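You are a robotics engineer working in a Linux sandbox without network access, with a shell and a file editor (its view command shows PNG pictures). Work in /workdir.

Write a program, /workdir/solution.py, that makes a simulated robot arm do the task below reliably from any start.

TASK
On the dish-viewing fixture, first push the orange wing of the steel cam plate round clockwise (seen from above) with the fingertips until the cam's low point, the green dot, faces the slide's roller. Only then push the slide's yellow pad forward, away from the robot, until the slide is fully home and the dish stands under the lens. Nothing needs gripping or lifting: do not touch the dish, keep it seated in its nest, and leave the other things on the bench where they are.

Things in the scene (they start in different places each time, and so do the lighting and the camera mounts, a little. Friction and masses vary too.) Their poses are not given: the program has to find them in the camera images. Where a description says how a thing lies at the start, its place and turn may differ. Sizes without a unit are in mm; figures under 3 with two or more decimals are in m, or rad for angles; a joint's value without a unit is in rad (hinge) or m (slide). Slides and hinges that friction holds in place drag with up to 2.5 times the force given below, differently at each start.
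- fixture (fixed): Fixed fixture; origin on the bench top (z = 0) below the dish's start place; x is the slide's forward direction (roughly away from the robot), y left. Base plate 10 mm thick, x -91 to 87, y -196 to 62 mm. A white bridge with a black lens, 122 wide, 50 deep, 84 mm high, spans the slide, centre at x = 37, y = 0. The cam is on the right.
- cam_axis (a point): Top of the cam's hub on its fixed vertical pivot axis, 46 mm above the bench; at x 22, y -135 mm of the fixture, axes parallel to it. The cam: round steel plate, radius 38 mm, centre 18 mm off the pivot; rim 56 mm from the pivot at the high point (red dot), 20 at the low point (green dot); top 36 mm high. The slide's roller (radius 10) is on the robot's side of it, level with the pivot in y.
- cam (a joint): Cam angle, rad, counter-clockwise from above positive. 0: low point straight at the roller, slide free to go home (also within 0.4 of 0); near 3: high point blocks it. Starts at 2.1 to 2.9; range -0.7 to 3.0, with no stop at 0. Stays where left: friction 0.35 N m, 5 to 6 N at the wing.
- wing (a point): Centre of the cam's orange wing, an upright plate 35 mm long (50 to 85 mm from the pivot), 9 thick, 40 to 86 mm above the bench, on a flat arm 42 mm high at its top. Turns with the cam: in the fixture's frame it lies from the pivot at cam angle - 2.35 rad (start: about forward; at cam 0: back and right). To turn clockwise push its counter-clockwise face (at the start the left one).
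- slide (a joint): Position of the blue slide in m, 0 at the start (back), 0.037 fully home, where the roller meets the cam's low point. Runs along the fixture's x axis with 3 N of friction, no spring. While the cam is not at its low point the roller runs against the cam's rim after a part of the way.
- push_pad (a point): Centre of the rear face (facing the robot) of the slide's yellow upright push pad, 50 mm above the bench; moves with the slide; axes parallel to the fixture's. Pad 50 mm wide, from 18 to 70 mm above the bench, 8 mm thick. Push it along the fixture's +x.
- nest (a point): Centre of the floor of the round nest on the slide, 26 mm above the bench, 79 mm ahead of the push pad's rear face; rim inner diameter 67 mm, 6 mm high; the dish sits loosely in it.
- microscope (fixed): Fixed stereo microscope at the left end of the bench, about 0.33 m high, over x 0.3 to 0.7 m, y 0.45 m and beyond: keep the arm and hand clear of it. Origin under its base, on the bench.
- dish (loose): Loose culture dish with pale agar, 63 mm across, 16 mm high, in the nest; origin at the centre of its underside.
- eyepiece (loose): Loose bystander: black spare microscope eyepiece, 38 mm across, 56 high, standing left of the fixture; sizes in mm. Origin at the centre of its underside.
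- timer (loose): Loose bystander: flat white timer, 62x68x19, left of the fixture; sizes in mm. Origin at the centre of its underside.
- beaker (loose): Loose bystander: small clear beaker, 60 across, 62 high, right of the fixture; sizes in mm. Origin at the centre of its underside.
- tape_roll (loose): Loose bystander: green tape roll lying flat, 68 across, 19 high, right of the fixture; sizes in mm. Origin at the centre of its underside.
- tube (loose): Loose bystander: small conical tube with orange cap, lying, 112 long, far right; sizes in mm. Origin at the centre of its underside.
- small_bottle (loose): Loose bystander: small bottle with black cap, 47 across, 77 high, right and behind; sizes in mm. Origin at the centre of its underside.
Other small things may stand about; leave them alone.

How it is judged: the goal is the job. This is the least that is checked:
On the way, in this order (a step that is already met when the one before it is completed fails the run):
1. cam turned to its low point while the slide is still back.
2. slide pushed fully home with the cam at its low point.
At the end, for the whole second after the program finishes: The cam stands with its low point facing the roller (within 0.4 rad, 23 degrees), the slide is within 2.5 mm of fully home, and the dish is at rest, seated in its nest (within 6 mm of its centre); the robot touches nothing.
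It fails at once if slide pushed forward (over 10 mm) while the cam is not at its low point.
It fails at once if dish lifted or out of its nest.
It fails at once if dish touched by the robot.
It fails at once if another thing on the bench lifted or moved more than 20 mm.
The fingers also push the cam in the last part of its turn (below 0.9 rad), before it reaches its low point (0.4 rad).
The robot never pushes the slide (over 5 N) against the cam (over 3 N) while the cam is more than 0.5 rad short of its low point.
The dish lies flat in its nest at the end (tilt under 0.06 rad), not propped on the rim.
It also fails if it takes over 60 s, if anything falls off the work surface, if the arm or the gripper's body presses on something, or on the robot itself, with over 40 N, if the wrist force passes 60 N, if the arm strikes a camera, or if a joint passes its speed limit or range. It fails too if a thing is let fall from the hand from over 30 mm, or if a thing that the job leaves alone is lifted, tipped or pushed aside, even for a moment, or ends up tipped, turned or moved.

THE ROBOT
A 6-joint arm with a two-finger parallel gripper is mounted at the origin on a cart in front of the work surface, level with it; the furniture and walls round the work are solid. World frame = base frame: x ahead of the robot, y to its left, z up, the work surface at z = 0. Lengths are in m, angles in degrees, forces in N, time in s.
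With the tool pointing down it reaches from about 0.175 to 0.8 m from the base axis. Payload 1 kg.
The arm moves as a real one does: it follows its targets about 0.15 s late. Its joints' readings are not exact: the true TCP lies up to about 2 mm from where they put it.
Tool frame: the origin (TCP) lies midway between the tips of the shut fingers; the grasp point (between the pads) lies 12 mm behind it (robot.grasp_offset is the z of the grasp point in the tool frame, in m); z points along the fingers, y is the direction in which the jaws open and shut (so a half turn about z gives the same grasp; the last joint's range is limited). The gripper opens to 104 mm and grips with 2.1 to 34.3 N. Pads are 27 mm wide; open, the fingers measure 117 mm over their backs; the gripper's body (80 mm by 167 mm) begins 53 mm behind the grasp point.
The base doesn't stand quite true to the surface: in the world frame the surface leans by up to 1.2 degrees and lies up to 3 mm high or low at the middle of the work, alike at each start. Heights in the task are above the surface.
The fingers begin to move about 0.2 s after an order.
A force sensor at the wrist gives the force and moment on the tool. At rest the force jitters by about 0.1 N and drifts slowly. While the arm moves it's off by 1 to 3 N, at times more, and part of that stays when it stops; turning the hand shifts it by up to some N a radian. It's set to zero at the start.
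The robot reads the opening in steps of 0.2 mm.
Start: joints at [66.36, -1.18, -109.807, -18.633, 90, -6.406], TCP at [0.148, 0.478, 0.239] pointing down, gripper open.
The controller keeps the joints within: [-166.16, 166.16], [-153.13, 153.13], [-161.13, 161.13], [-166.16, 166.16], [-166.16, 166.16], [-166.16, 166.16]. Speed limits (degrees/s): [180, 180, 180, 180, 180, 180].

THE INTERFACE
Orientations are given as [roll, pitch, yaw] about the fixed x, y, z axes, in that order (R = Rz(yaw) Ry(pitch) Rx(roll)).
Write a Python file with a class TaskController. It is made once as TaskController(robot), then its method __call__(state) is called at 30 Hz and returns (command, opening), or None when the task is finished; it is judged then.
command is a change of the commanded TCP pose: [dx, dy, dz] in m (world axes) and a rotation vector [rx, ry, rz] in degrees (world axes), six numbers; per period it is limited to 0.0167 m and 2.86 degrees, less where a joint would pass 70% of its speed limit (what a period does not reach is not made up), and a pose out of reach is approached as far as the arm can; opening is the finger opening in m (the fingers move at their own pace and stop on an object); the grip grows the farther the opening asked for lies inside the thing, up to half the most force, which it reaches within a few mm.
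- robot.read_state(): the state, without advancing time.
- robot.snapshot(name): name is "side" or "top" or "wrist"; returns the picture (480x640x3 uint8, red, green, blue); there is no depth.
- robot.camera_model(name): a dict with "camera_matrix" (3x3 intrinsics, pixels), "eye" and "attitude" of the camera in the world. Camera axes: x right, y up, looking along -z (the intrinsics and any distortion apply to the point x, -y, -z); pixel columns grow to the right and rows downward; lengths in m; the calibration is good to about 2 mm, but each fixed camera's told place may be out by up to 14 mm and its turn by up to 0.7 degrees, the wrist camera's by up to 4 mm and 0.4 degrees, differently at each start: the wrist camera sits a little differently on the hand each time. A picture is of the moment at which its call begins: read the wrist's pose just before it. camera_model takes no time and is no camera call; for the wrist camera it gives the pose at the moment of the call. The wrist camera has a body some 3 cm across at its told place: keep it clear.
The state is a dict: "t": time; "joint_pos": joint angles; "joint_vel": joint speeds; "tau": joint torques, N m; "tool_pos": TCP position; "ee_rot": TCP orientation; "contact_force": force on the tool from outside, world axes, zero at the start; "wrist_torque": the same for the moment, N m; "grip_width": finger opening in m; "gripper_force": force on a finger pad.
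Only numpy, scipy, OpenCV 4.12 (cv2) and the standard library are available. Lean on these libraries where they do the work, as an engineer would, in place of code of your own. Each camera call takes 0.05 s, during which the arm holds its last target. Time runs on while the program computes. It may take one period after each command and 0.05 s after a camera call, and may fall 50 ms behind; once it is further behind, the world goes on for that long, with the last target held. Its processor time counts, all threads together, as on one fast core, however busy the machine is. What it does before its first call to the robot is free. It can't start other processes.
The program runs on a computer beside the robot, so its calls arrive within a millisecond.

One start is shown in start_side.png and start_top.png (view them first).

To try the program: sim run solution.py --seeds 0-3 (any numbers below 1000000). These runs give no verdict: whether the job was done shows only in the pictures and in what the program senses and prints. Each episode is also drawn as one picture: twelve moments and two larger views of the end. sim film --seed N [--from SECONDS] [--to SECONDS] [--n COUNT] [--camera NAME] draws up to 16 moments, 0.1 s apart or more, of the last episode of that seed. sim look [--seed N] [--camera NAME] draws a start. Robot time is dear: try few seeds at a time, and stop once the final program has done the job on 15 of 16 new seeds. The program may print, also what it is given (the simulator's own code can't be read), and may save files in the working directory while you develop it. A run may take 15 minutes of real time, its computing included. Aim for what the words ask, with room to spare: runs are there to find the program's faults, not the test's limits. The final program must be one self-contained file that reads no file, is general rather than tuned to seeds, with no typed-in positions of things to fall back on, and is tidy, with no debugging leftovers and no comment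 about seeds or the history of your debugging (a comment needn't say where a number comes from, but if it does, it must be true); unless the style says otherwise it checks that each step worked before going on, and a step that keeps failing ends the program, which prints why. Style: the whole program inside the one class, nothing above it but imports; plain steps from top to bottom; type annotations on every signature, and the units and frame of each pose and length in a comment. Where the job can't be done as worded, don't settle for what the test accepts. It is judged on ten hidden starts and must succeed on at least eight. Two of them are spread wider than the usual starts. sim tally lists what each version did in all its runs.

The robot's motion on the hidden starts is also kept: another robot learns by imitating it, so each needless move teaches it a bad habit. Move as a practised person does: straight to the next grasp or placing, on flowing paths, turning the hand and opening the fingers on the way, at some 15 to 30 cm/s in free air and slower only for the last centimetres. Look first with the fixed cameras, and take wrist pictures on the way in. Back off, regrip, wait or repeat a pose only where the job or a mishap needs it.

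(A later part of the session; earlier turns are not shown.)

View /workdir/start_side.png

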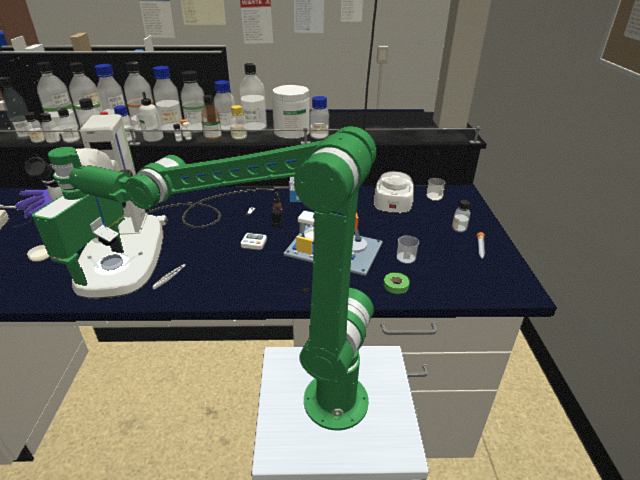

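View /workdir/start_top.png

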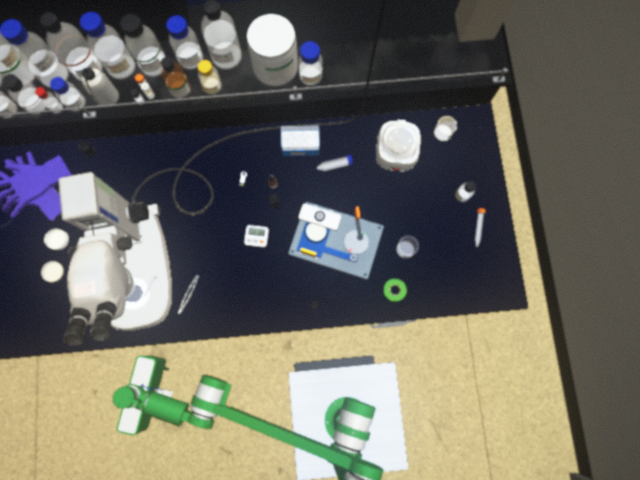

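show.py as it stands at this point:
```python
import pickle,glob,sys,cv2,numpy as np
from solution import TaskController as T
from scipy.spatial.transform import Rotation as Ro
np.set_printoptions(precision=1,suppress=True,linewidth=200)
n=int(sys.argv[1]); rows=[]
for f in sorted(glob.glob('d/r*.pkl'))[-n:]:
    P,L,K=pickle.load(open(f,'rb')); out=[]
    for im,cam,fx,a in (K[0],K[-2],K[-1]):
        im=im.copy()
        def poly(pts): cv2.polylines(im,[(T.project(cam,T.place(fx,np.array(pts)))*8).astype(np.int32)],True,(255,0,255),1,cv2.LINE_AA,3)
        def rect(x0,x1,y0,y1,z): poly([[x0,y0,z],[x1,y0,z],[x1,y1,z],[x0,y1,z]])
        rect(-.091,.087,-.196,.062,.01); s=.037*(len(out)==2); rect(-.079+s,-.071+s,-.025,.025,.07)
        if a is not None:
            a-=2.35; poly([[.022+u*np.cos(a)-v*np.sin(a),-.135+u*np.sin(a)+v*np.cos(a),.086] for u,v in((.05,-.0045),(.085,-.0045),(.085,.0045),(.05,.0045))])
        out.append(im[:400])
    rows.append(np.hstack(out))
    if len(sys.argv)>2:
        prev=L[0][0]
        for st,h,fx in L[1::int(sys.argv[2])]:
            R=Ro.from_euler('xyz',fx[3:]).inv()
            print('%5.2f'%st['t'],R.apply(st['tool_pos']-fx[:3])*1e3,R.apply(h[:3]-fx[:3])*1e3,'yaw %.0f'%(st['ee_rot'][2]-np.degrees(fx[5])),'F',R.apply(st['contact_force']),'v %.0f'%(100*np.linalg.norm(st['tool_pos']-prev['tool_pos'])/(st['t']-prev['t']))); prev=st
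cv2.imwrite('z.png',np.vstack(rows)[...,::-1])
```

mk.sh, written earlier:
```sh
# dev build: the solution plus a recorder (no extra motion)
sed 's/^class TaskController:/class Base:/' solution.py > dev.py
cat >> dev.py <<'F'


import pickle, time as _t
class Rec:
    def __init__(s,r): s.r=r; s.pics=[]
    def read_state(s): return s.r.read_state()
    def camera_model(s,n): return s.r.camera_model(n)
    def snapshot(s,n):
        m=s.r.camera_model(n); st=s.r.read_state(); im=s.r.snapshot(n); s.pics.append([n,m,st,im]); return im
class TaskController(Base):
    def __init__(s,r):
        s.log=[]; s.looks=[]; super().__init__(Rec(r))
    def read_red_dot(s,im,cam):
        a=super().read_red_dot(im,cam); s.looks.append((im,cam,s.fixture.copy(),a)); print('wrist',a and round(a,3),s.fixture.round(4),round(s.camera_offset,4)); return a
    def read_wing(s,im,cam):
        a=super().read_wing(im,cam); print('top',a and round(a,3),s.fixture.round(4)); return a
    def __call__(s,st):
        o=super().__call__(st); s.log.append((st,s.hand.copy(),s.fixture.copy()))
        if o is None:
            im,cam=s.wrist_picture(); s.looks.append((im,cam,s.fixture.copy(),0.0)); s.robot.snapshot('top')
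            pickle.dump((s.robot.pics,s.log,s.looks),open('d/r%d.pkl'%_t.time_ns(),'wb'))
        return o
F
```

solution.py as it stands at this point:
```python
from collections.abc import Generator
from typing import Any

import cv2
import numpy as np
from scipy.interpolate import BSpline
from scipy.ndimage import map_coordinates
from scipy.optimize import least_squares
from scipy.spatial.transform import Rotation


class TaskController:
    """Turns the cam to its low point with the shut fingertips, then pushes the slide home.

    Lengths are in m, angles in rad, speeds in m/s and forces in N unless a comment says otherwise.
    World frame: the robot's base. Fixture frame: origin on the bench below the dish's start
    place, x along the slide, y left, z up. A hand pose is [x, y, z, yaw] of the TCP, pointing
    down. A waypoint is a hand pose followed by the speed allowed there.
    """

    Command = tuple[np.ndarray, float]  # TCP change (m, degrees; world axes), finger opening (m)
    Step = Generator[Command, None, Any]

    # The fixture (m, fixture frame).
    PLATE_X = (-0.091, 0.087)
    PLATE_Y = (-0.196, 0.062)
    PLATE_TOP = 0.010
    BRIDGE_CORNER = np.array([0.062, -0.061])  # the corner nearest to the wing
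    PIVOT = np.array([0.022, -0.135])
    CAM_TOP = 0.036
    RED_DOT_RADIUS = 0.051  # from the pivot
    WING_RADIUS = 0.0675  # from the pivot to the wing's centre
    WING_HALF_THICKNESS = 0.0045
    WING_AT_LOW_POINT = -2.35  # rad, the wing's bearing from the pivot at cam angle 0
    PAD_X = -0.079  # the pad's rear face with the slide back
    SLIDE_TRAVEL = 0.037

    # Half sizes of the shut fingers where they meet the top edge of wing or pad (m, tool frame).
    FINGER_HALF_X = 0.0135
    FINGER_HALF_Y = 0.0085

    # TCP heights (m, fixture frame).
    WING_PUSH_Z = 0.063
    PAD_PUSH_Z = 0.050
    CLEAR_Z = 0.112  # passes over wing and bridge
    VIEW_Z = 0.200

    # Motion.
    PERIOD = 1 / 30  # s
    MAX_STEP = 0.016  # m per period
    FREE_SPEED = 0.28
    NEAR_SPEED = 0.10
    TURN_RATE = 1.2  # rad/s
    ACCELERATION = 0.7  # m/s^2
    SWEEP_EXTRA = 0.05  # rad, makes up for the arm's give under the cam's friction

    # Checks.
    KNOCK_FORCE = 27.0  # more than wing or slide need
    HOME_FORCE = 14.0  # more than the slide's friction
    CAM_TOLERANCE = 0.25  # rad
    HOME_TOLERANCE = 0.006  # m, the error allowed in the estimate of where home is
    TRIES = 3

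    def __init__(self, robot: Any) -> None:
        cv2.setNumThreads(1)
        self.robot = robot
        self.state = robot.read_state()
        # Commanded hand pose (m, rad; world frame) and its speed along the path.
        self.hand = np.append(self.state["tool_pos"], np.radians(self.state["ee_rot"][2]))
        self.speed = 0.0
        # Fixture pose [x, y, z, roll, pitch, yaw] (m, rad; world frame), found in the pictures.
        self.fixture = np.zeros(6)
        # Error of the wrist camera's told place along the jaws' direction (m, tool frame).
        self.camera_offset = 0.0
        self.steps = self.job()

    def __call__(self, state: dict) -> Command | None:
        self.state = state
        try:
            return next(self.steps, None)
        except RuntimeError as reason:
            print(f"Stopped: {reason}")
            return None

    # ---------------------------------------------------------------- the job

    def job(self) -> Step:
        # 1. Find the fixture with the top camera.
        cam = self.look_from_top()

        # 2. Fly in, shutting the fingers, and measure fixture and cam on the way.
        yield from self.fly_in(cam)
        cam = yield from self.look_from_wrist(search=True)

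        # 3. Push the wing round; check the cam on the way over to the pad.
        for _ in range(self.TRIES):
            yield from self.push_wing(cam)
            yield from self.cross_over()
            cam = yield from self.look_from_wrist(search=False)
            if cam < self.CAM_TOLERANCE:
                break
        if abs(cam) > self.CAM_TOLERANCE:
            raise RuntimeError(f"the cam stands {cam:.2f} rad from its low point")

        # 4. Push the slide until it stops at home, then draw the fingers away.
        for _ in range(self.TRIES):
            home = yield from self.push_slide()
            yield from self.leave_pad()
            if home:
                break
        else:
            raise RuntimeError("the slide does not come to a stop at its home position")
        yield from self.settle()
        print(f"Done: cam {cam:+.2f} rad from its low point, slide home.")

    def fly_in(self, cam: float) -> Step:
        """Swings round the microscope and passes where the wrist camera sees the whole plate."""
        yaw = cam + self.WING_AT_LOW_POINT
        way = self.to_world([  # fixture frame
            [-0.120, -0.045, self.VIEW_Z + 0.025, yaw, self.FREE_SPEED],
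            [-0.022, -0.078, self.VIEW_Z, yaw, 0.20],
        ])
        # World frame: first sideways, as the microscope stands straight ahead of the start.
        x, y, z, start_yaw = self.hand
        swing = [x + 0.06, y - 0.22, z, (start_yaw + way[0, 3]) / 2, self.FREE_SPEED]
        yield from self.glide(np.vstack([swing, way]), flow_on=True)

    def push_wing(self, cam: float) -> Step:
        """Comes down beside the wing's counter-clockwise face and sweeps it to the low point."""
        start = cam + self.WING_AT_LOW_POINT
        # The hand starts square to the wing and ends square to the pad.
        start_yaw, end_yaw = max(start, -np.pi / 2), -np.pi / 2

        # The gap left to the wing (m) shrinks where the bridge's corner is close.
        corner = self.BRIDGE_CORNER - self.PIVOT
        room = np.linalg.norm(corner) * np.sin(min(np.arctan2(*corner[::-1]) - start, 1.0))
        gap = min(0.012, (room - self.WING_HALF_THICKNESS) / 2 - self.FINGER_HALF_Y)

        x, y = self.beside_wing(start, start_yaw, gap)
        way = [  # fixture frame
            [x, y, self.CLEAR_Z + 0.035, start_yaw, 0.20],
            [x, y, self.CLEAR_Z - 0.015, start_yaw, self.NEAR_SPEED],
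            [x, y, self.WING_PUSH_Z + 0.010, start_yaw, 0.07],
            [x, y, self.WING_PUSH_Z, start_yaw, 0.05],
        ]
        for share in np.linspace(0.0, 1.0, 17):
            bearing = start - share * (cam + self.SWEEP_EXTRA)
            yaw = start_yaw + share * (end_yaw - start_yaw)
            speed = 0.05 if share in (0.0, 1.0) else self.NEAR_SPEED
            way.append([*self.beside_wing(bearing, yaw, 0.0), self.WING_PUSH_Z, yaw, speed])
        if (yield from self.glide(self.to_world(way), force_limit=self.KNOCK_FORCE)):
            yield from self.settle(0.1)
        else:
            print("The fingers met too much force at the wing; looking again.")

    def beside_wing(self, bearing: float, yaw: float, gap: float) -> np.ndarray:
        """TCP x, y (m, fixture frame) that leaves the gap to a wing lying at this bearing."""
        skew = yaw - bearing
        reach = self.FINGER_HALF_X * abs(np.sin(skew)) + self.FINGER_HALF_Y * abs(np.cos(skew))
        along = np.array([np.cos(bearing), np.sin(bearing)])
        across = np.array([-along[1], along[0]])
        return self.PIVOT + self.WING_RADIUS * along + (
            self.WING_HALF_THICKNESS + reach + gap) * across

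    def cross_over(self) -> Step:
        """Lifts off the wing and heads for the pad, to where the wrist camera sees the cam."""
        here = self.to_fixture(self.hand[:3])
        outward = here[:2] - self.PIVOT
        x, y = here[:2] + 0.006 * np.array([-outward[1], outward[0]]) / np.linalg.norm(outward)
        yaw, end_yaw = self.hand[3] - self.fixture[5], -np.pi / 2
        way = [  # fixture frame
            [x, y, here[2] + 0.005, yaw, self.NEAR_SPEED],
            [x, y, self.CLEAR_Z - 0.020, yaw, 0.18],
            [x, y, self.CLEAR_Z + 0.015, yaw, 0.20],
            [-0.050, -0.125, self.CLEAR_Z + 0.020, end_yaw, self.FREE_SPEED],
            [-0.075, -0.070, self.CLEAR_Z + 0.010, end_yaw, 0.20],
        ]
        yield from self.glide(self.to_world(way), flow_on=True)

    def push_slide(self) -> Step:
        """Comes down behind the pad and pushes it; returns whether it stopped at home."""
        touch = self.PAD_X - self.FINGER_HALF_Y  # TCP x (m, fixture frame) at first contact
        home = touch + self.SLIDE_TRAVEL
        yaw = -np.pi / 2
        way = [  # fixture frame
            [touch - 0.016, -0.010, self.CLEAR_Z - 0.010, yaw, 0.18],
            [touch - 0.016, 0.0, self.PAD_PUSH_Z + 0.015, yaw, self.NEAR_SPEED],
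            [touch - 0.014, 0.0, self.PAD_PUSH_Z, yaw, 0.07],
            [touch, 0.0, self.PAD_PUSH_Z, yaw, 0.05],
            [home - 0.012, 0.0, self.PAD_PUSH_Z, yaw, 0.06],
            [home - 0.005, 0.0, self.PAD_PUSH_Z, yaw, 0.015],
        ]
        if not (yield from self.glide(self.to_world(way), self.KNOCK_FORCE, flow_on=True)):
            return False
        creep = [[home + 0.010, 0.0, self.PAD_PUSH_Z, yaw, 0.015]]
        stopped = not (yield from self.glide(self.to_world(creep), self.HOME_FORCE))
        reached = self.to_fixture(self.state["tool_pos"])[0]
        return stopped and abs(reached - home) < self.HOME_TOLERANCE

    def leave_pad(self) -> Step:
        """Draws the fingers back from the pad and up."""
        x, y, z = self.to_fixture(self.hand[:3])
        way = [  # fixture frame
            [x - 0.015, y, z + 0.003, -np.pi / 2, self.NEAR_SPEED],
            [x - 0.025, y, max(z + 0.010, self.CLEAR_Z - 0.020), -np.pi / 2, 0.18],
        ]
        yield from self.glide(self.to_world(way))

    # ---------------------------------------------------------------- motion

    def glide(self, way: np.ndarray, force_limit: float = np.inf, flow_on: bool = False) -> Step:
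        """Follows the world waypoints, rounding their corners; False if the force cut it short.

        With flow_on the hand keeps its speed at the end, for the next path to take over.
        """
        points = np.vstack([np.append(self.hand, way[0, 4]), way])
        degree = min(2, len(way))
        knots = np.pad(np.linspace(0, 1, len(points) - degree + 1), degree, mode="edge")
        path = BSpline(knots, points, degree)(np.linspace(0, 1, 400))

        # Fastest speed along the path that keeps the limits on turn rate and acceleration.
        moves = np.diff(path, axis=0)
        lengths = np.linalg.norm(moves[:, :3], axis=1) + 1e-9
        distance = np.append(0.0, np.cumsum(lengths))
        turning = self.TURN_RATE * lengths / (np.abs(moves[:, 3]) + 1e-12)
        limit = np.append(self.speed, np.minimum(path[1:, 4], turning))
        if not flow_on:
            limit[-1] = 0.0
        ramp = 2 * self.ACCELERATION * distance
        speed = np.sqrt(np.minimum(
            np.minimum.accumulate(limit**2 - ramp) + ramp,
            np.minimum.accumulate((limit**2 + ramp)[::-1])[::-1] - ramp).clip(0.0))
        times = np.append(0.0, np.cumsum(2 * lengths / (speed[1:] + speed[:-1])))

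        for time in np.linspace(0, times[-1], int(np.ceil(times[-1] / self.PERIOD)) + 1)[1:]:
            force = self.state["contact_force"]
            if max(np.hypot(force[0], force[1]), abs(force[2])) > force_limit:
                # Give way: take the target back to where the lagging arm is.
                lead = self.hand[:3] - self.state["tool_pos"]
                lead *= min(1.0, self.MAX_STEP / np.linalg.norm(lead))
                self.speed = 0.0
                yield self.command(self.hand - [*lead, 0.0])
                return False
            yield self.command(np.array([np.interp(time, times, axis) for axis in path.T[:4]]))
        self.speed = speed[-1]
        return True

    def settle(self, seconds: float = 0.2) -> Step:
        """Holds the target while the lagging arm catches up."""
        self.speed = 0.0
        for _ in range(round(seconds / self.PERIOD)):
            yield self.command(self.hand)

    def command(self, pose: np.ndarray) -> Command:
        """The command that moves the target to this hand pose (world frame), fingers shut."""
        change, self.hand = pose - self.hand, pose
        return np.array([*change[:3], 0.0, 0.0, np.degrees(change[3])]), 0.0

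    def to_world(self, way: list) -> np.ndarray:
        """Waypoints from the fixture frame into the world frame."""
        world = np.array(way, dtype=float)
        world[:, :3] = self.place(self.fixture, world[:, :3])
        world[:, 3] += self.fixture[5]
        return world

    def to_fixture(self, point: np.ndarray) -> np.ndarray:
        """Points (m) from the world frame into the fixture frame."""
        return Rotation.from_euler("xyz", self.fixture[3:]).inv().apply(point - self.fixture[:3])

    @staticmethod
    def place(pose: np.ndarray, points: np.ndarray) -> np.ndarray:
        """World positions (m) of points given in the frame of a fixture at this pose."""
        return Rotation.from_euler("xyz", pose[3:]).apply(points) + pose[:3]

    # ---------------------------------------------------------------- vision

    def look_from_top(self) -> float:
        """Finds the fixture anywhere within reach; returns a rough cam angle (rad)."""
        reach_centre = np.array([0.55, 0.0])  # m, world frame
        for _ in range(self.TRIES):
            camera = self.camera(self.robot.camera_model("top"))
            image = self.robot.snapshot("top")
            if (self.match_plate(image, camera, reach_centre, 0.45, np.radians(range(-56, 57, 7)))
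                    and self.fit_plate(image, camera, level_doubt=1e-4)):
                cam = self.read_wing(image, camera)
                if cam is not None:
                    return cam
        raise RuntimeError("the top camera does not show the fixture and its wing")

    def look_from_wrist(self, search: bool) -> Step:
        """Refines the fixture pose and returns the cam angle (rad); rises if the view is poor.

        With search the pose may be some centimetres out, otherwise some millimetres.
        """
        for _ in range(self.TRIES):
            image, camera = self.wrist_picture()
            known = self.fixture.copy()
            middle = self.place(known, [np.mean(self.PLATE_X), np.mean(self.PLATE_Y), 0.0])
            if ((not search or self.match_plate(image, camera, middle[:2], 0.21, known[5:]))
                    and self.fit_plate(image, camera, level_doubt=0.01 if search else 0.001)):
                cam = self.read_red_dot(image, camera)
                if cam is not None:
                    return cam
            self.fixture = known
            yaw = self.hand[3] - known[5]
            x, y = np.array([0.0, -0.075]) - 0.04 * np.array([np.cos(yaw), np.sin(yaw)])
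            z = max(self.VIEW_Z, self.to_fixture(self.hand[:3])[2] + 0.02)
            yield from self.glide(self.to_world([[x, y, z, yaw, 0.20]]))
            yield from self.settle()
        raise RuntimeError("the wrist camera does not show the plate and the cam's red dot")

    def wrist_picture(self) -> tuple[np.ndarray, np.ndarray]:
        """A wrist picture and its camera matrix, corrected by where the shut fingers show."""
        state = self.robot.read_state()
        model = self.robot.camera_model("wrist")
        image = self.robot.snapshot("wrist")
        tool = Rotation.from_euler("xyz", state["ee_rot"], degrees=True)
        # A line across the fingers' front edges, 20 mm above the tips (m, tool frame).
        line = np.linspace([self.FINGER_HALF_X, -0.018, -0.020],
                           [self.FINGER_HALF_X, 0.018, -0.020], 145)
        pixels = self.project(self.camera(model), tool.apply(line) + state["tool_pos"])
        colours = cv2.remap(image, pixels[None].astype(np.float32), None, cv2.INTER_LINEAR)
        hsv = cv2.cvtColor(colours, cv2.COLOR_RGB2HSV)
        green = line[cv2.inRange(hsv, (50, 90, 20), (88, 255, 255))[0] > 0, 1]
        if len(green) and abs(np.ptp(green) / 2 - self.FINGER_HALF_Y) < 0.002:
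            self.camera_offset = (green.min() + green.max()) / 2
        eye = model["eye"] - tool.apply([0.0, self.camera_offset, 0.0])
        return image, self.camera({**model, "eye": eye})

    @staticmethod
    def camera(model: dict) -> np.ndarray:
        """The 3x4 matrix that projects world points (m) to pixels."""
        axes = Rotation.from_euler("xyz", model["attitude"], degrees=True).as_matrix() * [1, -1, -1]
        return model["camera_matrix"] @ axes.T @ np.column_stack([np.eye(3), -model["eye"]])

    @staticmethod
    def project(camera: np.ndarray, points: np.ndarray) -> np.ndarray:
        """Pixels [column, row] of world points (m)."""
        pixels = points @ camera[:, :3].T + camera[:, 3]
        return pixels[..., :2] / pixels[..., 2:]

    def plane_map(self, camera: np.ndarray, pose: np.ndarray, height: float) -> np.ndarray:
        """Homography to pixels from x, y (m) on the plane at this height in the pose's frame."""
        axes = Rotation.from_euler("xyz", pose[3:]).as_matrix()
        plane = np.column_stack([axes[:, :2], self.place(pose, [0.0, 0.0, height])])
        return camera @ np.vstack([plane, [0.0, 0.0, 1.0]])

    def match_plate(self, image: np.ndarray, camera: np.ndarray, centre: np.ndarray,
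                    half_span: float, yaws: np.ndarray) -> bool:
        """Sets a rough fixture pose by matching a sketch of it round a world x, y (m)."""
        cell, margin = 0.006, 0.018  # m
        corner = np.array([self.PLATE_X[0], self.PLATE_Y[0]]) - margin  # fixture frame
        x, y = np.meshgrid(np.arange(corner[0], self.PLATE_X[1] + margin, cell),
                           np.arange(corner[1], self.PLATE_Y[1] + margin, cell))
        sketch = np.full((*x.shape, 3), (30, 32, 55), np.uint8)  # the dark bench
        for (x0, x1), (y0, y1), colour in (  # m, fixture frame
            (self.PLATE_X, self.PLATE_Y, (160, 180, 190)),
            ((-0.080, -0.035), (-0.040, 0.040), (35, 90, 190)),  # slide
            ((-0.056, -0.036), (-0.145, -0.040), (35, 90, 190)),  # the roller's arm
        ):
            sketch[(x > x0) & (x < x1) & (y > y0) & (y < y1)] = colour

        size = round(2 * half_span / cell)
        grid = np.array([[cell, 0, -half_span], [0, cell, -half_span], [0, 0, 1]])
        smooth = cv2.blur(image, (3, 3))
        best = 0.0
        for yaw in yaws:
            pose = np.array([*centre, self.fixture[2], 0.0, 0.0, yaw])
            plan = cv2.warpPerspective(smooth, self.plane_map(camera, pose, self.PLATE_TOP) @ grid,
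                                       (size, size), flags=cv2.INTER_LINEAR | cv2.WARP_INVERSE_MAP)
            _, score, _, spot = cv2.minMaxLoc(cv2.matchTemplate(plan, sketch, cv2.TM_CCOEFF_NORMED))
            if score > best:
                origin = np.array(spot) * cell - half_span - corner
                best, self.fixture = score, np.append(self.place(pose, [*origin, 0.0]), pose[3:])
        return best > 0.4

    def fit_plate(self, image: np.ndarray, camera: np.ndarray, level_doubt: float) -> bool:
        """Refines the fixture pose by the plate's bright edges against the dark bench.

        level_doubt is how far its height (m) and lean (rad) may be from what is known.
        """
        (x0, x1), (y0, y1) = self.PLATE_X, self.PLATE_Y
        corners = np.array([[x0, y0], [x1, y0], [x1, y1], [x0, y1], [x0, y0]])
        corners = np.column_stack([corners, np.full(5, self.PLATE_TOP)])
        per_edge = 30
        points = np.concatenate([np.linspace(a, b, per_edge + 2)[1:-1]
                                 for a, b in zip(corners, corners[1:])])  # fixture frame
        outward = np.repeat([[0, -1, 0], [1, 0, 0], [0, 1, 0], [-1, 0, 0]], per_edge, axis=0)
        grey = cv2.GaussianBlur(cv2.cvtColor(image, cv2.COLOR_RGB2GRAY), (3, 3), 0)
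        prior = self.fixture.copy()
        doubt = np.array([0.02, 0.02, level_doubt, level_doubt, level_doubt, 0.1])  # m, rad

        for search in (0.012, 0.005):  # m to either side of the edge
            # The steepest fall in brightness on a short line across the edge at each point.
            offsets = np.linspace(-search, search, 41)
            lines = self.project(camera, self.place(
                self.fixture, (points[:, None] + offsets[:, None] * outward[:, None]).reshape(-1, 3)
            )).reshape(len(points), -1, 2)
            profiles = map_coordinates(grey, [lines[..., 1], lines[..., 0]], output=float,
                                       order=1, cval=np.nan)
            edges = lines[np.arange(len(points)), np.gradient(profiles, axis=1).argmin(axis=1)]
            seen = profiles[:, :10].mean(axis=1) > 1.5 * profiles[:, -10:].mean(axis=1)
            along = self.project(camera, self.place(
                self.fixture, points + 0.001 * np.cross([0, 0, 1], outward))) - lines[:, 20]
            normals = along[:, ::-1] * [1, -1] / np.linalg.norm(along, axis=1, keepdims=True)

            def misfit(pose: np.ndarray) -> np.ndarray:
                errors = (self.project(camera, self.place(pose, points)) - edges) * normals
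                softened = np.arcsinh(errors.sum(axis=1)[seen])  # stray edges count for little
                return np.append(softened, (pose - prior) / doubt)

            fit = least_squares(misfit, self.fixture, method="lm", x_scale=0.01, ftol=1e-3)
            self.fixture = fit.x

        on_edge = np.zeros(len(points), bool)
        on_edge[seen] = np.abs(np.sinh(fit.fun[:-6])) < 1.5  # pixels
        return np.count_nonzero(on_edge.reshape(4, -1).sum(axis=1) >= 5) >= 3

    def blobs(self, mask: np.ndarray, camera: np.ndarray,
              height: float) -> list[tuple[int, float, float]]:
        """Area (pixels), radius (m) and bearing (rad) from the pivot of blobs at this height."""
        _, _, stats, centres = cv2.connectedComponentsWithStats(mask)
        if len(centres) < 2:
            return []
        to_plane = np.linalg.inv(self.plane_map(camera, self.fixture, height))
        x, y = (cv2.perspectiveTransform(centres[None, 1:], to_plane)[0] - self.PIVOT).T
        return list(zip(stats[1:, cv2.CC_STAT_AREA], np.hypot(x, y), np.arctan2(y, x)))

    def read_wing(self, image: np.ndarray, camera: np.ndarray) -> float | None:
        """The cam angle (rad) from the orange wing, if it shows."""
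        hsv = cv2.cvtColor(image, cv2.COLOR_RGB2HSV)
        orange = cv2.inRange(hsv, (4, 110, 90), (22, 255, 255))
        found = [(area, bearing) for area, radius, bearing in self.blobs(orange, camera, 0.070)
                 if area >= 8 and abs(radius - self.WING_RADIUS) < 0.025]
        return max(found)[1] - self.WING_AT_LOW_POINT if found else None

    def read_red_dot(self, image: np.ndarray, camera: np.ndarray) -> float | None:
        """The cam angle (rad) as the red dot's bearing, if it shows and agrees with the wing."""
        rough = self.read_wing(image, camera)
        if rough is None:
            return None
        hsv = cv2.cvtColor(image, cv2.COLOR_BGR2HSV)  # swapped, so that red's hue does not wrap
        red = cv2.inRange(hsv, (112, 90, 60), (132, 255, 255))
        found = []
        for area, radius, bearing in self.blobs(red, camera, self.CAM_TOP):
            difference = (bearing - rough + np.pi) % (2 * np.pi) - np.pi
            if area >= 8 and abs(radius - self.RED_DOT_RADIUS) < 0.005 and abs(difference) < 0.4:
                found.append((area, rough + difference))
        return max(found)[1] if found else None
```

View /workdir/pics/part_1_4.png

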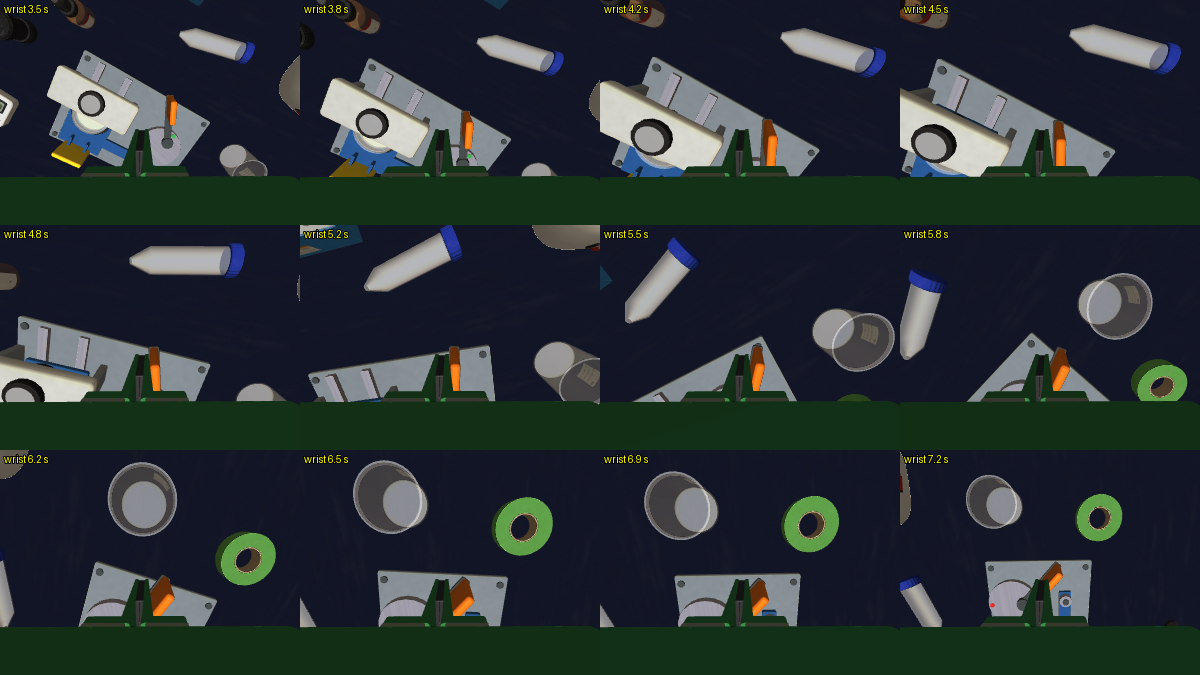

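```bash
cd /workdir; python3 - <<'E'
s=open('solution.py').read()
def rep(a,b):
    global s
    assert s.count(a)==1,a
    s=s.replace(a,b)
rep("here[:2] + 0.006 *","here[:2] + 0.009 *")
rep("[x, y, here[2] + 0.005, yaw","[x, y, here[2] + 0.002, yaw")
rep("        here = self.to_fixture(self.hand[:3])\n","        here = self.to_fixture(self.hand[:3])  # m, fixture frame, as are x and y\n")
rep("        start = cam + self.WING_AT_LOW_POINT\n","        start = cam + self.WING_AT_LOW_POINT  # rad, the wing's bearing in the fixture frame\n")
rep("        yaw = cam + self.WING_AT_LOW_POINT\n","        yaw = cam + self.WING_AT_LOW_POINT  # rad, fixture frame: square to the wing\n")
rep("        x, y, z = self.to_fixture(self.hand[:3])\n","        x, y, z = self.to_fixture(self.hand[:3])  # m, fixture frame\n")
rep("        creep = [[home + 0.010, 0.0, self.PAD_PUSH_Z, yaw, 0.015]]\n","        creep = [[home + 0.010, 0.0, self.PAD_PUSH_Z, yaw, 0.015]]  # fixture frame\n")
rep("            self.fixture = known\n","            # Try again from higher up, the camera over the plate's middle (m, fixture frame).\n            self.fixture = known\n")
rep("    # Motion.\n","    # Motion (speeds in m/s).\n")
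rep("    # Checks.\n","    # Checks (forces in N).\n")
open('solution.py','w').write(s)
E
sh mk.sh; cp dev.py fault.py; cat >> fault.py <<'E'
Dev=TaskController
class TaskController(Dev):
    n=0; k=0; m=0
    def push_wing(s,cam):
        s.n+=1; s.SWEEP_EXTRA=-0.7 if s.n==1 else 0.05
        yield from super().push_wing(cam)
    def read_red_dot(s,im,cam):
        s.k+=1; a=super().read_red_dot(im,cam)
        return None if s.k in (1,4) else a
    def push_slide(s):
        s.m+=1; s.HOME_FORCE=1.0 if s.m==1 else 14.0; s.HOME_TOLERANCE=.001 if s.m==1 else .006
        r=yield from super().push_slide(); print('push',r); return r
E
sim run fault.py --seeds 6; python3 show.py 1; cat solution.py
```

View /workdir/z.png

```text
seed 6: ran (20.45 s, 0.15 s of it while the program computed)
  peaks (forces smoothed over 0.04 s; joint_speed as a share of its limit): {'wrist_N': 23.48, 'joint_speed': 0.34}
  printed:
    wing 2.415 [ 0.5349 -0.0235  0.     -0.     -0.      0.1718]
    wing 2.439 
    wrist 2.452 [ 0.5365 -0.019   0.0028  0.0027 -0.0113  0.1696] 0.0013
    wing 2.442 
    wrist 2.451 [ 0.5364 -0.0191  0.0028  0.0023 -0.005   0.1707] 0.0013
    wing 0.764 
    wrist 0.81 [ 0.5366 -0.0199  0.003   0.0016 -0.0056  0.1702] 0.0011
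    wing -0.008 
    wrist 0.029 [ 0.5365 -0.0197  0.0029  0.0009 -0.0059  0.1709] 0.0011
    wing 0.002 
    wrist 0.016 [ 0.5377 -0.0199  0.0025  0.0016 -0.0057  0.1691] 0.0012
    push False
    push True
    Done: cam +0.02 rad from its low point, slide home.
seed 6 drawn, picture: /workdir/pics/film_8_6.png
1 run
from collections.abc import Generator
from typing import Any

import cv2
import numpy as np
from scipy.interpolate import BSpline
from scipy.ndimage import map_coordinates
from scipy.optimize import least_squares
from scipy.spatial.transform import Rotation


class TaskController:
    """Turns the cam to its low point with the shut fingertips, then pushes the slide home.

    Lengths are in m, angles in rad, speeds in m/s and forces in N unless a comment says otherwise.
    World frame: the robot's base. Fixture frame: origin on the bench below the dish's start
    place, x along the slide, y left, z up. A hand pose is [x, y, z, yaw] of the TCP, pointing
    down. A waypoint is a hand pose followed by the speed allowed there.
    """

    Command = tuple[np.ndarray, float]  # TCP change (m, degrees; world axes), finger opening (m)
    Step = Generator[Command, None, Any]

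    # The fixture (m, fixture frame).
    PLATE_X = (-0.091, 0.087)
    PLATE_Y = (-0.196, 0.062)
    PLATE_TOP = 0.010
    BRIDGE_CORNER = np.array([0.062, -0.061])  # the corner nearest to the wing
    PIVOT = np.array([0.022, -0.135])
    CAM_TOP = 0.036
    RED_DOT_RADIUS = 0.051  # from the pivot
    WING_RADIUS = 0.0675  # from the pivot to the wing's centre
    WING_HALF_THICKNESS = 0.0045
    WING_AT_LOW_POINT = -2.35  # rad, the wing's bearing from the pivot at cam angle 0
    PAD_X = -0.079  # the pad's rear face with the slide back
    SLIDE_TRAVEL = 0.037

    # Half sizes of the shut fingers where they meet the top edge of wing or pad (m, tool frame).
    FINGER_HALF_X = 0.0135
    FINGER_HALF_Y = 0.0085

    # TCP heights (m, fixture frame).
    WING_PUSH_Z = 0.063
    PAD_PUSH_Z = 0.050
    CLEAR_Z = 0.112  # passes over wing and bridge
    VIEW_Z = 0.200

    # Motion (speeds in m/s).
    PERIOD = 1 / 30  # s
    MAX_STEP = 0.016  # m per period
    FREE_SPEED = 0.28
    NEAR_SPEED = 0.10
    TURN_RATE = 1.2  # rad/s
    ACCELERATION = 0.7  # m/s^2
    SWEEP_EXTRA = 0.05  # rad, makes up for the arm's give under the cam's friction

    # Checks (forces in N).
    KNOCK_FORCE = 27.0  # more than wing or slide need
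    HOME_FORCE = 14.0  # more than the slide's friction
    CAM_TOLERANCE = 0.25  # rad
    HOME_TOLERANCE = 0.006  # m, the error allowed in the estimate of where home is
    TRIES = 3

    def __init__(self, robot: Any) -> None:
        cv2.setNumThreads(1)
        self.robot = robot
        self.state = robot.read_state()
        # Commanded hand pose (m, rad; world frame) and its speed along the path.
        self.hand = np.append(self.state["tool_pos"], np.radians(self.state["ee_rot"][2]))
        self.speed = 0.0
        # Fixture pose [x, y, z, roll, pitch, yaw] (m, rad; world frame), found in the pictures.
        self.fixture = np.zeros(6)
        # Error of the wrist camera's told place along the jaws' direction (m, tool frame).
        self.camera_offset = 0.0
        self.steps = self.job()

    def __call__(self, state: dict) -> Command | None:
        self.state = state
        try:
            return next(self.steps, None)
        except RuntimeError as reason:
            print(f"Stopped: {reason}")
            return None

    # ---------------------------------------------------------------- the job

    def job(self) -> Step:
        # 1. Find the fixture with the top camera.
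        cam = self.look_from_top()

        # 2. Fly in, shutting the fingers, and measure fixture and cam on the way.
        yield from self.fly_in(cam)
        cam = yield from self.look_from_wrist(search=True)

        # 3. Push the wing round; check the cam on the way over to the pad.
        for _ in range(self.TRIES):
            yield from self.push_wing(cam)
            yield from self.cross_over()
            cam = yield from self.look_from_wrist(search=False)
            if cam < self.CAM_TOLERANCE:
                break
        if abs(cam) > self.CAM_TOLERANCE:
            raise RuntimeError(f"the cam stands {cam:.2f} rad from its low point")

        # 4. Push the slide until it stops at home, then draw the fingers away.
        for _ in range(self.TRIES):
            home = yield from self.push_slide()
            yield from self.leave_pad()
            if home:
                break
        else:
            raise RuntimeError("the slide does not come to a stop at its home position")
        yield from self.settle()
        print(f"Done: cam {cam:+.2f} rad from its low point, slide home.")

    def fly_in(self, cam: float) -> Step:
        """Swings round the microscope and passes where the wrist camera sees the whole plate."""
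        yaw = cam + self.WING_AT_LOW_POINT  # rad, fixture frame: square to the wing
        way = self.to_world([  # fixture frame
            [-0.120, -0.045, self.VIEW_Z + 0.025, yaw, self.FREE_SPEED],
            [-0.022, -0.078, self.VIEW_Z, yaw, 0.20],
        ])
        # World frame: first sideways, as the microscope stands straight ahead of the start.
        x, y, z, start_yaw = self.hand
        swing = [x + 0.06, y - 0.22, z, (start_yaw + way[0, 3]) / 2, self.FREE_SPEED]
        yield from self.glide(np.vstack([swing, way]), flow_on=True)

    def push_wing(self, cam: float) -> Step:
        """Comes down beside the wing's counter-clockwise face and sweeps it to the low point."""
        start = cam + self.WING_AT_LOW_POINT  # rad, the wing's bearing in the fixture frame
        # The hand starts square to the wing and ends square to the pad.
        start_yaw, end_yaw = max(start, -np.pi / 2), -np.pi / 2

        # The gap left to the wing (m) shrinks where the bridge's corner is close.
        corner = self.BRIDGE_CORNER - self.PIVOT
        room = np.linalg.norm(corner) * np.sin(min(np.arctan2(*corner[::-1]) - start, 1.0))
        gap = min(0.012, (room - self.WING_HALF_THICKNESS) / 2 - self.FINGER_HALF_Y)

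        x, y = self.beside_wing(start, start_yaw, gap)
        way = [  # fixture frame
            [x, y, self.CLEAR_Z + 0.035, start_yaw, 0.20],
            [x, y, self.CLEAR_Z - 0.015, start_yaw, self.NEAR_SPEED],
            [x, y, self.WING_PUSH_Z + 0.010, start_yaw, 0.07],
            [x, y, self.WING_PUSH_Z, start_yaw, 0.05],
        ]
        for share in np.linspace(0.0, 1.0, 17):
            bearing = start - share * (cam + self.SWEEP_EXTRA)
            yaw = start_yaw + share * (end_yaw - start_yaw)
            speed = 0.05 if share in (0.0, 1.0) else self.NEAR_SPEED
            way.append([*self.beside_wing(bearing, yaw, 0.0), self.WING_PUSH_Z, yaw, speed])
        if (yield from self.glide(self.to_world(way), force_limit=self.KNOCK_FORCE)):
            yield from self.settle(0.1)
        else:
            print("The fingers met too much force at the wing; looking again.")

    def beside_wing(self, bearing: float, yaw: float, gap: float) -> np.ndarray:
        """TCP x, y (m, fixture frame) that leaves the gap to a wing lying at this bearing."""
        skew = yaw - bearing
        reach = self.FINGER_HALF_X * abs(np.sin(skew)) + self.FINGER_HALF_Y * abs(np.cos(skew))
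        along = np.array([np.cos(bearing), np.sin(bearing)])
        across = np.array([-along[1], along[0]])
        return self.PIVOT + self.WING_RADIUS * along + (
            self.WING_HALF_THICKNESS + reach + gap) * across

    def cross_over(self) -> Step:
        """Lifts off the wing and heads for the pad, to where the wrist camera sees the cam."""
        here = self.to_fixture(self.hand[:3])  # m, fixture frame, as are x and y
        outward = here[:2] - self.PIVOT
        x, y = here[:2] + 0.009 * np.array([-outward[1], outward[0]]) / np.linalg.norm(outward)
        yaw, end_yaw = self.hand[3] - self.fixture[5], -np.pi / 2
        way = [  # fixture frame
            [x, y, here[2] + 0.002, yaw, self.NEAR_SPEED],
            [x, y, self.CLEAR_Z - 0.020, yaw, 0.18],
            [x, y, self.CLEAR_Z + 0.015, yaw, 0.20],
            [-0.050, -0.125, self.CLEAR_Z + 0.020, end_yaw, self.FREE_SPEED],
            [-0.075, -0.070, self.CLEAR_Z + 0.010, end_yaw, 0.20],
        ]
        yield from self.glide(self.to_world(way), flow_on=True)

    def push_slide(self) -> Step:
        """Comes down behind the pad and pushes it; returns whether it stopped at home."""
        touch = self.PAD_X - self.FINGER_HALF_Y  # TCP x (m, fixture frame) at first contact
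        home = touch + self.SLIDE_TRAVEL
        yaw = -np.pi / 2
        way = [  # fixture frame
            [touch - 0.016, -0.010, self.CLEAR_Z - 0.010, yaw, 0.18],
            [touch - 0.016, 0.0, self.PAD_PUSH_Z + 0.015, yaw, self.NEAR_SPEED],
            [touch - 0.014, 0.0, self.PAD_PUSH_Z, yaw, 0.07],
            [touch, 0.0, self.PAD_PUSH_Z, yaw, 0.05],
            [home - 0.012, 0.0, self.PAD_PUSH_Z, yaw, 0.06],
            [home - 0.005, 0.0, self.PAD_PUSH_Z, yaw, 0.015],
        ]
        if not (yield from self.glide(self.to_world(way), self.KNOCK_FORCE, flow_on=True)):
            return False
        creep = [[home + 0.010, 0.0, self.PAD_PUSH_Z, yaw, 0.015]]  # fixture frame
        stopped = not (yield from self.glide(self.to_world(creep), self.HOME_FORCE))
        reached = self.to_fixture(self.state["tool_pos"])[0]
        return stopped and abs(reached - home) < self.HOME_TOLERANCE

    def leave_pad(self) -> Step:
        """Draws the fingers back from the pad and up."""
        x, y, z = self.to_fixture(self.hand[:3])  # m, fixture frame
        way = [  # fixture frame
            [x - 0.015, y, z + 0.003, -np.pi / 2, self.NEAR_SPEED],
            [x - 0.025, y, max(z + 0.010, self.CLEAR_Z - 0.020), -np.pi / 2, 0.18],
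        ]
        yield from self.glide(self.to_world(way))

    # ---------------------------------------------------------------- motion

    def glide(self, way: np.ndarray, force_limit: float = np.inf, flow_on: bool = False) -> Step:
        """Follows the world waypoints, rounding their corners; False if the force cut it short.

        With flow_on the hand keeps its speed at the end, for the next path to take over.
        """
        points = np.vstack([np.append(self.hand, way[0, 4]), way])
        degree = min(2, len(way))
        knots = np.pad(np.linspace(0, 1, len(points) - degree + 1), degree, mode="edge")
        path = BSpline(knots, points, degree)(np.linspace(0, 1, 400))

        # Fastest speed along the path that keeps the limits on turn rate and acceleration.
        moves = np.diff(path, axis=0)
        lengths = np.linalg.norm(moves[:, :3], axis=1) + 1e-9
        distance = np.append(0.0, np.cumsum(lengths))
        turning = self.TURN_RATE * lengths / (np.abs(moves[:, 3]) + 1e-12)
        limit = np.append(self.speed, np.minimum(path[1:, 4], turning))
        if not flow_on:
            limit[-1] = 0.0
        ramp = 2 * self.ACCELERATION * distance
        speed = np.sqrt(np.minimum(
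            np.minimum.accumulate(limit**2 - ramp) + ramp,
            np.minimum.accumulate((limit**2 + ramp)[::-1])[::-1] - ramp).clip(0.0))
        times = np.append(0.0, np.cumsum(2 * lengths / (speed[1:] + speed[:-1])))

        for time in np.linspace(0, times[-1], int(np.ceil(times[-1] / self.PERIOD)) + 1)[1:]:
            force = self.state["contact_force"]
            if max(np.hypot(force[0], force[1]), abs(force[2])) > force_limit:
                # Give way: take the target back to where the lagging arm is.
                lead = self.hand[:3] - self.state["tool_pos"]
                lead *= min(1.0, self.MAX_STEP / np.linalg.norm(lead))
                self.speed = 0.0
                yield self.command(self.hand - [*lead, 0.0])
                return False
            yield self.command(np.array([np.interp(time, times, axis) for axis in path.T[:4]]))
        self.speed = speed[-1]
        return True

    def settle(self, seconds: float = 0.2) -> Step:
        """Holds the target while the lagging arm catches up."""
        self.speed = 0.0
        for _ in range(round(seconds / self.PERIOD)):
            yield self.command(self.hand)

    def command(self, pose: np.ndarray) -> Command:
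        """The command that moves the target to this hand pose (world frame), fingers shut."""
        change, self.hand = pose - self.hand, pose
        return np.array([*change[:3], 0.0, 0.0, np.degrees(change[3])]), 0.0

    def to_world(self, way: list) -> np.ndarray:
        """Waypoints from the fixture frame into the world frame."""
        world = np.array(way, dtype=float)
        world[:, :3] = self.place(self.fixture, world[:, :3])
        world[:, 3] += self.fixture[5]
        return world

    def to_fixture(self, point: np.ndarray) -> np.ndarray:
        """Points (m) from the world frame into the fixture frame."""
        return Rotation.from_euler("xyz", self.fixture[3:]).inv().apply(point - self.fixture[:3])

    @staticmethod
    def place(pose: np.ndarray, points: np.ndarray) -> np.ndarray:
        """World positions (m) of points given in the frame of a fixture at this pose."""
        return Rotation.from_euler("xyz", pose[3:]).apply(points) + pose[:3]

    # ---------------------------------------------------------------- vision

    def look_from_top(self) -> float:
        """Finds the fixture anywhere within reach; returns a rough cam angle (rad)."""
        reach_centre = np.array([0.55, 0.0])  # m, world frame
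        for _ in range(self.TRIES):
            camera = self.camera(self.robot.camera_model("top"))
            image = self.robot.snapshot("top")
            if (self.match_plate(image, camera, reach_centre, 0.45, np.radians(range(-56, 57, 7)))
                    and self.fit_plate(image, camera, level_doubt=1e-4)):
                cam = self.read_wing(image, camera)
                if cam is not None:
                    return cam
        raise RuntimeError("the top camera does not show the fixture and its wing")

    def look_from_wrist(self, search: bool) -> Step:
        """Refines the fixture pose and returns the cam angle (rad); rises if the view is poor.

        With search the pose may be some centimetres out, otherwise some millimetres.
        """
        for _ in range(self.TRIES):
            image, camera = self.wrist_picture()
            known = self.fixture.copy()
            middle = self.place(known, [np.mean(self.PLATE_X), np.mean(self.PLATE_Y), 0.0])
            if ((not search or self.match_plate(image, camera, middle[:2], 0.21, known[5:]))
                    and self.fit_plate(image, camera, level_doubt=0.01 if search else 0.001)):
                cam = self.read_red_dot(image, camera)
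                if cam is not None:
                    return cam
            # Try again from higher up, the camera over the plate's middle (m, fixture frame).
            self.fixture = known
            yaw = self.hand[3] - known[5]
            x, y = np.array([0.0, -0.075]) - 0.04 * np.array([np.cos(yaw), np.sin(yaw)])
            z = max(self.VIEW_Z, self.to_fixture(self.hand[:3])[2] + 0.02)
            yield from self.glide(self.to_world([[x, y, z, yaw, 0.20]]))
            yield from self.settle()
        raise RuntimeError("the wrist camera does not show the plate and the cam's red dot")

    def wrist_picture(self) -> tuple[np.ndarray, np.ndarray]:
        """A wrist picture and its camera matrix, corrected by where the shut fingers show."""
        state = self.robot.read_state()
        model = self.robot.camera_model("wrist")
        image = self.robot.snapshot("wrist")
        tool = Rotation.from_euler("xyz", state["ee_rot"], degrees=True)
        # A line across the fingers' front edges, 20 mm above the tips (m, tool frame).
        line = np.linspace([self.FINGER_HALF_X, -0.018, -0.020],
                           [self.FINGER_HALF_X, 0.018, -0.020], 145)
        pixels = self.project(self.camera(model), tool.apply(line) + state["tool_pos"])
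        colours = cv2.remap(image, pixels[None].astype(np.float32), None, cv2.INTER_LINEAR)
        hsv = cv2.cvtColor(colours, cv2.COLOR_RGB2HSV)
        green = line[cv2.inRange(hsv, (50, 90, 20), (88, 255, 255))[0] > 0, 1]
        if len(green) and abs(np.ptp(green) / 2 - self.FINGER_HALF_Y) < 0.002:
            self.camera_offset = (green.min() + green.max()) / 2
        eye = model["eye"] - tool.apply([0.0, self.camera_offset, 0.0])
        return image, self.camera({**model, "eye": eye})

    @staticmethod
    def camera(model: dict) -> np.ndarray:
        """The 3x4 matrix that projects world points (m) to pixels."""
        axes = Rotation.from_euler("xyz", model["attitude"], degrees=True).as_matrix() * [1, -1, -1]
        return model["camera_matrix"] @ axes.T @ np.column_stack([np.eye(3), -model["eye"]])

    @staticmethod
    def project(camera: np.ndarray, points: np.ndarray) -> np.ndarray:
        """Pixels [column, row] of world points (m)."""
        pixels = points @ camera[:, :3].T + camera[:, 3]
        return pixels[..., :2] / pixels[..., 2:]

    def plane_map(self, camera: np.ndarray, pose: np.ndarray, height: float) -> np.ndarray:
        """Homography to pixels from x, y (m) on the plane at this height in the pose's frame."""
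        axes = Rotation.from_euler("xyz", pose[3:]).as_matrix()
        plane = np.column_stack([axes[:, :2], self.place(pose, [0.0, 0.0, height])])
        return camera @ np.vstack([plane, [0.0, 0.0, 1.0]])

    def match_plate(self, image: np.ndarray, camera: np.ndarray, centre: np.ndarray,
                    half_span: float, yaws: np.ndarray) -> bool:
        """Sets a rough fixture pose by matching a sketch of it round a world x, y (m)."""
        cell, margin = 0.006, 0.018  # m
        corner = np.array([self.PLATE_X[0], self.PLATE_Y[0]]) - margin  # fixture frame
        x, y = np.meshgrid(np.arange(corner[0], self.PLATE_X[1] + margin, cell),
                           np.arange(corner[1], self.PLATE_Y[1] + margin, cell))
        sketch = np.full((*x.shape, 3), (30, 32, 55), np.uint8)  # the dark bench
        for (x0, x1), (y0, y1), colour in (  # m, fixture frame
            (self.PLATE_X, self.PLATE_Y, (160, 180, 190)),
            ((-0.080, -0.035), (-0.040, 0.040), (35, 90, 190)),  # slide
            ((-0.056, -0.036), (-0.145, -0.040), (35, 90, 190)),  # the roller's arm
        ):
            sketch[(x > x0) & (x < x1) & (y > y0) & (y < y1)] = colour

        size = round(2 * half_span / cell)
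        grid = np.array([[cell, 0, -half_span], [0, cell, -half_span], [0, 0, 1]])
        smooth = cv2.blur(image, (3, 3))
        best = 0.0
        for yaw in yaws:
            pose = np.array([*centre, self.fixture[2], 0.0, 0.0, yaw])
            plan = cv2.warpPerspective(smooth, self.plane_map(camera, pose, self.PLATE_TOP) @ grid,
                                       (size, size), flags=cv2.INTER_LINEAR | cv2.WARP_INVERSE_MAP)
            _, score, _, spot = cv2.minMaxLoc(cv2.matchTemplate(plan, sketch, cv2.TM_CCOEFF_NORMED))
            if score > best:
                origin = np.array(spot) * cell - half_span - corner
                best, self.fixture = score, np.append(self.place(pose, [*origin, 0.0]), pose[3:])
        return best > 0.4

    def fit_plate(self, image: np.ndarray, camera: np.ndarray, level_doubt: float) -> bool:
        """Refines the fixture pose by the plate's bright edges against the dark bench.

        level_doubt is how far its height (m) and lean (rad) may be from what is known.
        """
        (x0, x1), (y0, y1) = self.PLATE_X, self.PLATE_Y
        corners = np.array([[x0, y0], [x1, y0], [x1, y1], [x0, y1], [x0, y0]])
        corners = np.column_stack([corners, np.full(5, self.PLATE_TOP)])
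        per_edge = 30
        points = np.concatenate([np.linspace(a, b, per_edge + 2)[1:-1]
                                 for a, b in zip(corners, corners[1:])])  # fixture frame
        outward = np.repeat([[0, -1, 0], [1, 0, 0], [0, 1, 0], [-1, 0, 0]], per_edge, axis=0)
        grey = cv2.GaussianBlur(cv2.cvtColor(image, cv2.COLOR_RGB2GRAY), (3, 3), 0)
        prior = self.fixture.copy()
        doubt = np.array([0.02, 0.02, level_doubt, level_doubt, level_doubt, 0.1])  # m, rad

        for search in (0.012, 0.005):  # m to either side of the edge
            # The steepest fall in brightness on a short line across the edge at each point.
            offsets = np.linspace(-search, search, 41)
            lines = self.project(camera, self.place(
                self.fixture, (points[:, None] + offsets[:, None] * outward[:, None]).reshape(-1, 3)
            )).reshape(len(points), -1, 2)
            profiles = map_coordinates(grey, [lines[..., 1], lines[..., 0]], output=float,
                                       order=1, cval=np.nan)
            edges = lines[np.arange(len(points)), np.gradient(profiles, axis=1).argmin(axis=1)]
            seen = profiles[:, :10].mean(axis=1) > 1.5 * profiles[:, -10:].mean(axis=1)
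            along = self.project(camera, self.place(
                self.fixture, points + 0.001 * np.cross([0, 0, 1], outward))) - lines[:, 20]
            normals = along[:, ::-1] * [1, -1] / np.linalg.norm(along, axis=1, keepdims=True)

            def misfit(pose: np.ndarray) -> np.ndarray:
                errors = (self.project(camera, self.place(pose, points)) - edges) * normals
                softened = np.arcsinh(errors.sum(axis=1)[seen])  # stray edges count for little
                return np.append(softened, (pose - prior) / doubt)

            fit = least_squares(misfit, self.fixture, method="lm", x_scale=0.01, ftol=1e-3)
            self.fixture = fit.x

        on_edge = np.zeros(len(points), bool)
        on_edge[seen] = np.abs(np.sinh(fit.fun[:-6])) < 1.5  # pixels
        return np.count_nonzero(on_edge.reshape(4, -1).sum(axis=1) >= 5) >= 3

    def blobs(self, mask: np.ndarray, camera: np.ndarray,
              height: float) -> list[tuple[int, float, float]]:
        """Area (pixels), radius (m) and bearing (rad) from the pivot of blobs at this height."""
        _, _, stats, centres = cv2.connectedComponentsWithStats(mask)
        if len(centres) < 2:
            return []
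        to_plane = np.linalg.inv(self.plane_map(camera, self.fixture, height))
        x, y = (cv2.perspectiveTransform(centres[None, 1:], to_plane)[0] - self.PIVOT).T
        return list(zip(stats[1:, cv2.CC_STAT_AREA], np.hypot(x, y), np.arctan2(y, x)))

    def read_wing(self, image: np.ndarray, camera: np.ndarray) -> float | None:
        """The cam angle (rad) from the orange wing, if it shows."""
        hsv = cv2.cvtColor(image, cv2.COLOR_RGB2HSV)
        orange = cv2.inRange(hsv, (4, 110, 90), (22, 255, 255))
        found = [(area, bearing) for area, radius, bearing in self.blobs(orange, camera, 0.070)
                 if area >= 8 and abs(radius - self.WING_RADIUS) < 0.025]
        return max(found)[1] - self.WING_AT_LOW_POINT if found else None

    def read_red_dot(self, image: np.ndarray, camera: np.ndarray) -> float | None:
        """The cam angle (rad) as the red dot's bearing, if it shows and agrees with the wing."""
        rough = self.read_wing(image, camera)
        if rough is None:
            return None
        hsv = cv2.cvtColor(image, cv2.COLOR_BGR2HSV)  # swapped, so that red's hue does not wrap
        red = cv2.inRange(hsv, (112, 90, 60), (132, 255, 255))
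        found = []
        for area, radius, bearing in self.blobs(red, camera, self.CAM_TOP):
            difference = (bearing - rough + np.pi) % (2 * np.pi) - np.pi
            if area >= 8 and abs(radius - self.RED_DOT_RADIUS) < 0.005 and abs(difference) < 0.4:
                found.append((area, rough + difference))
        return max(found)[1] if found else None
```

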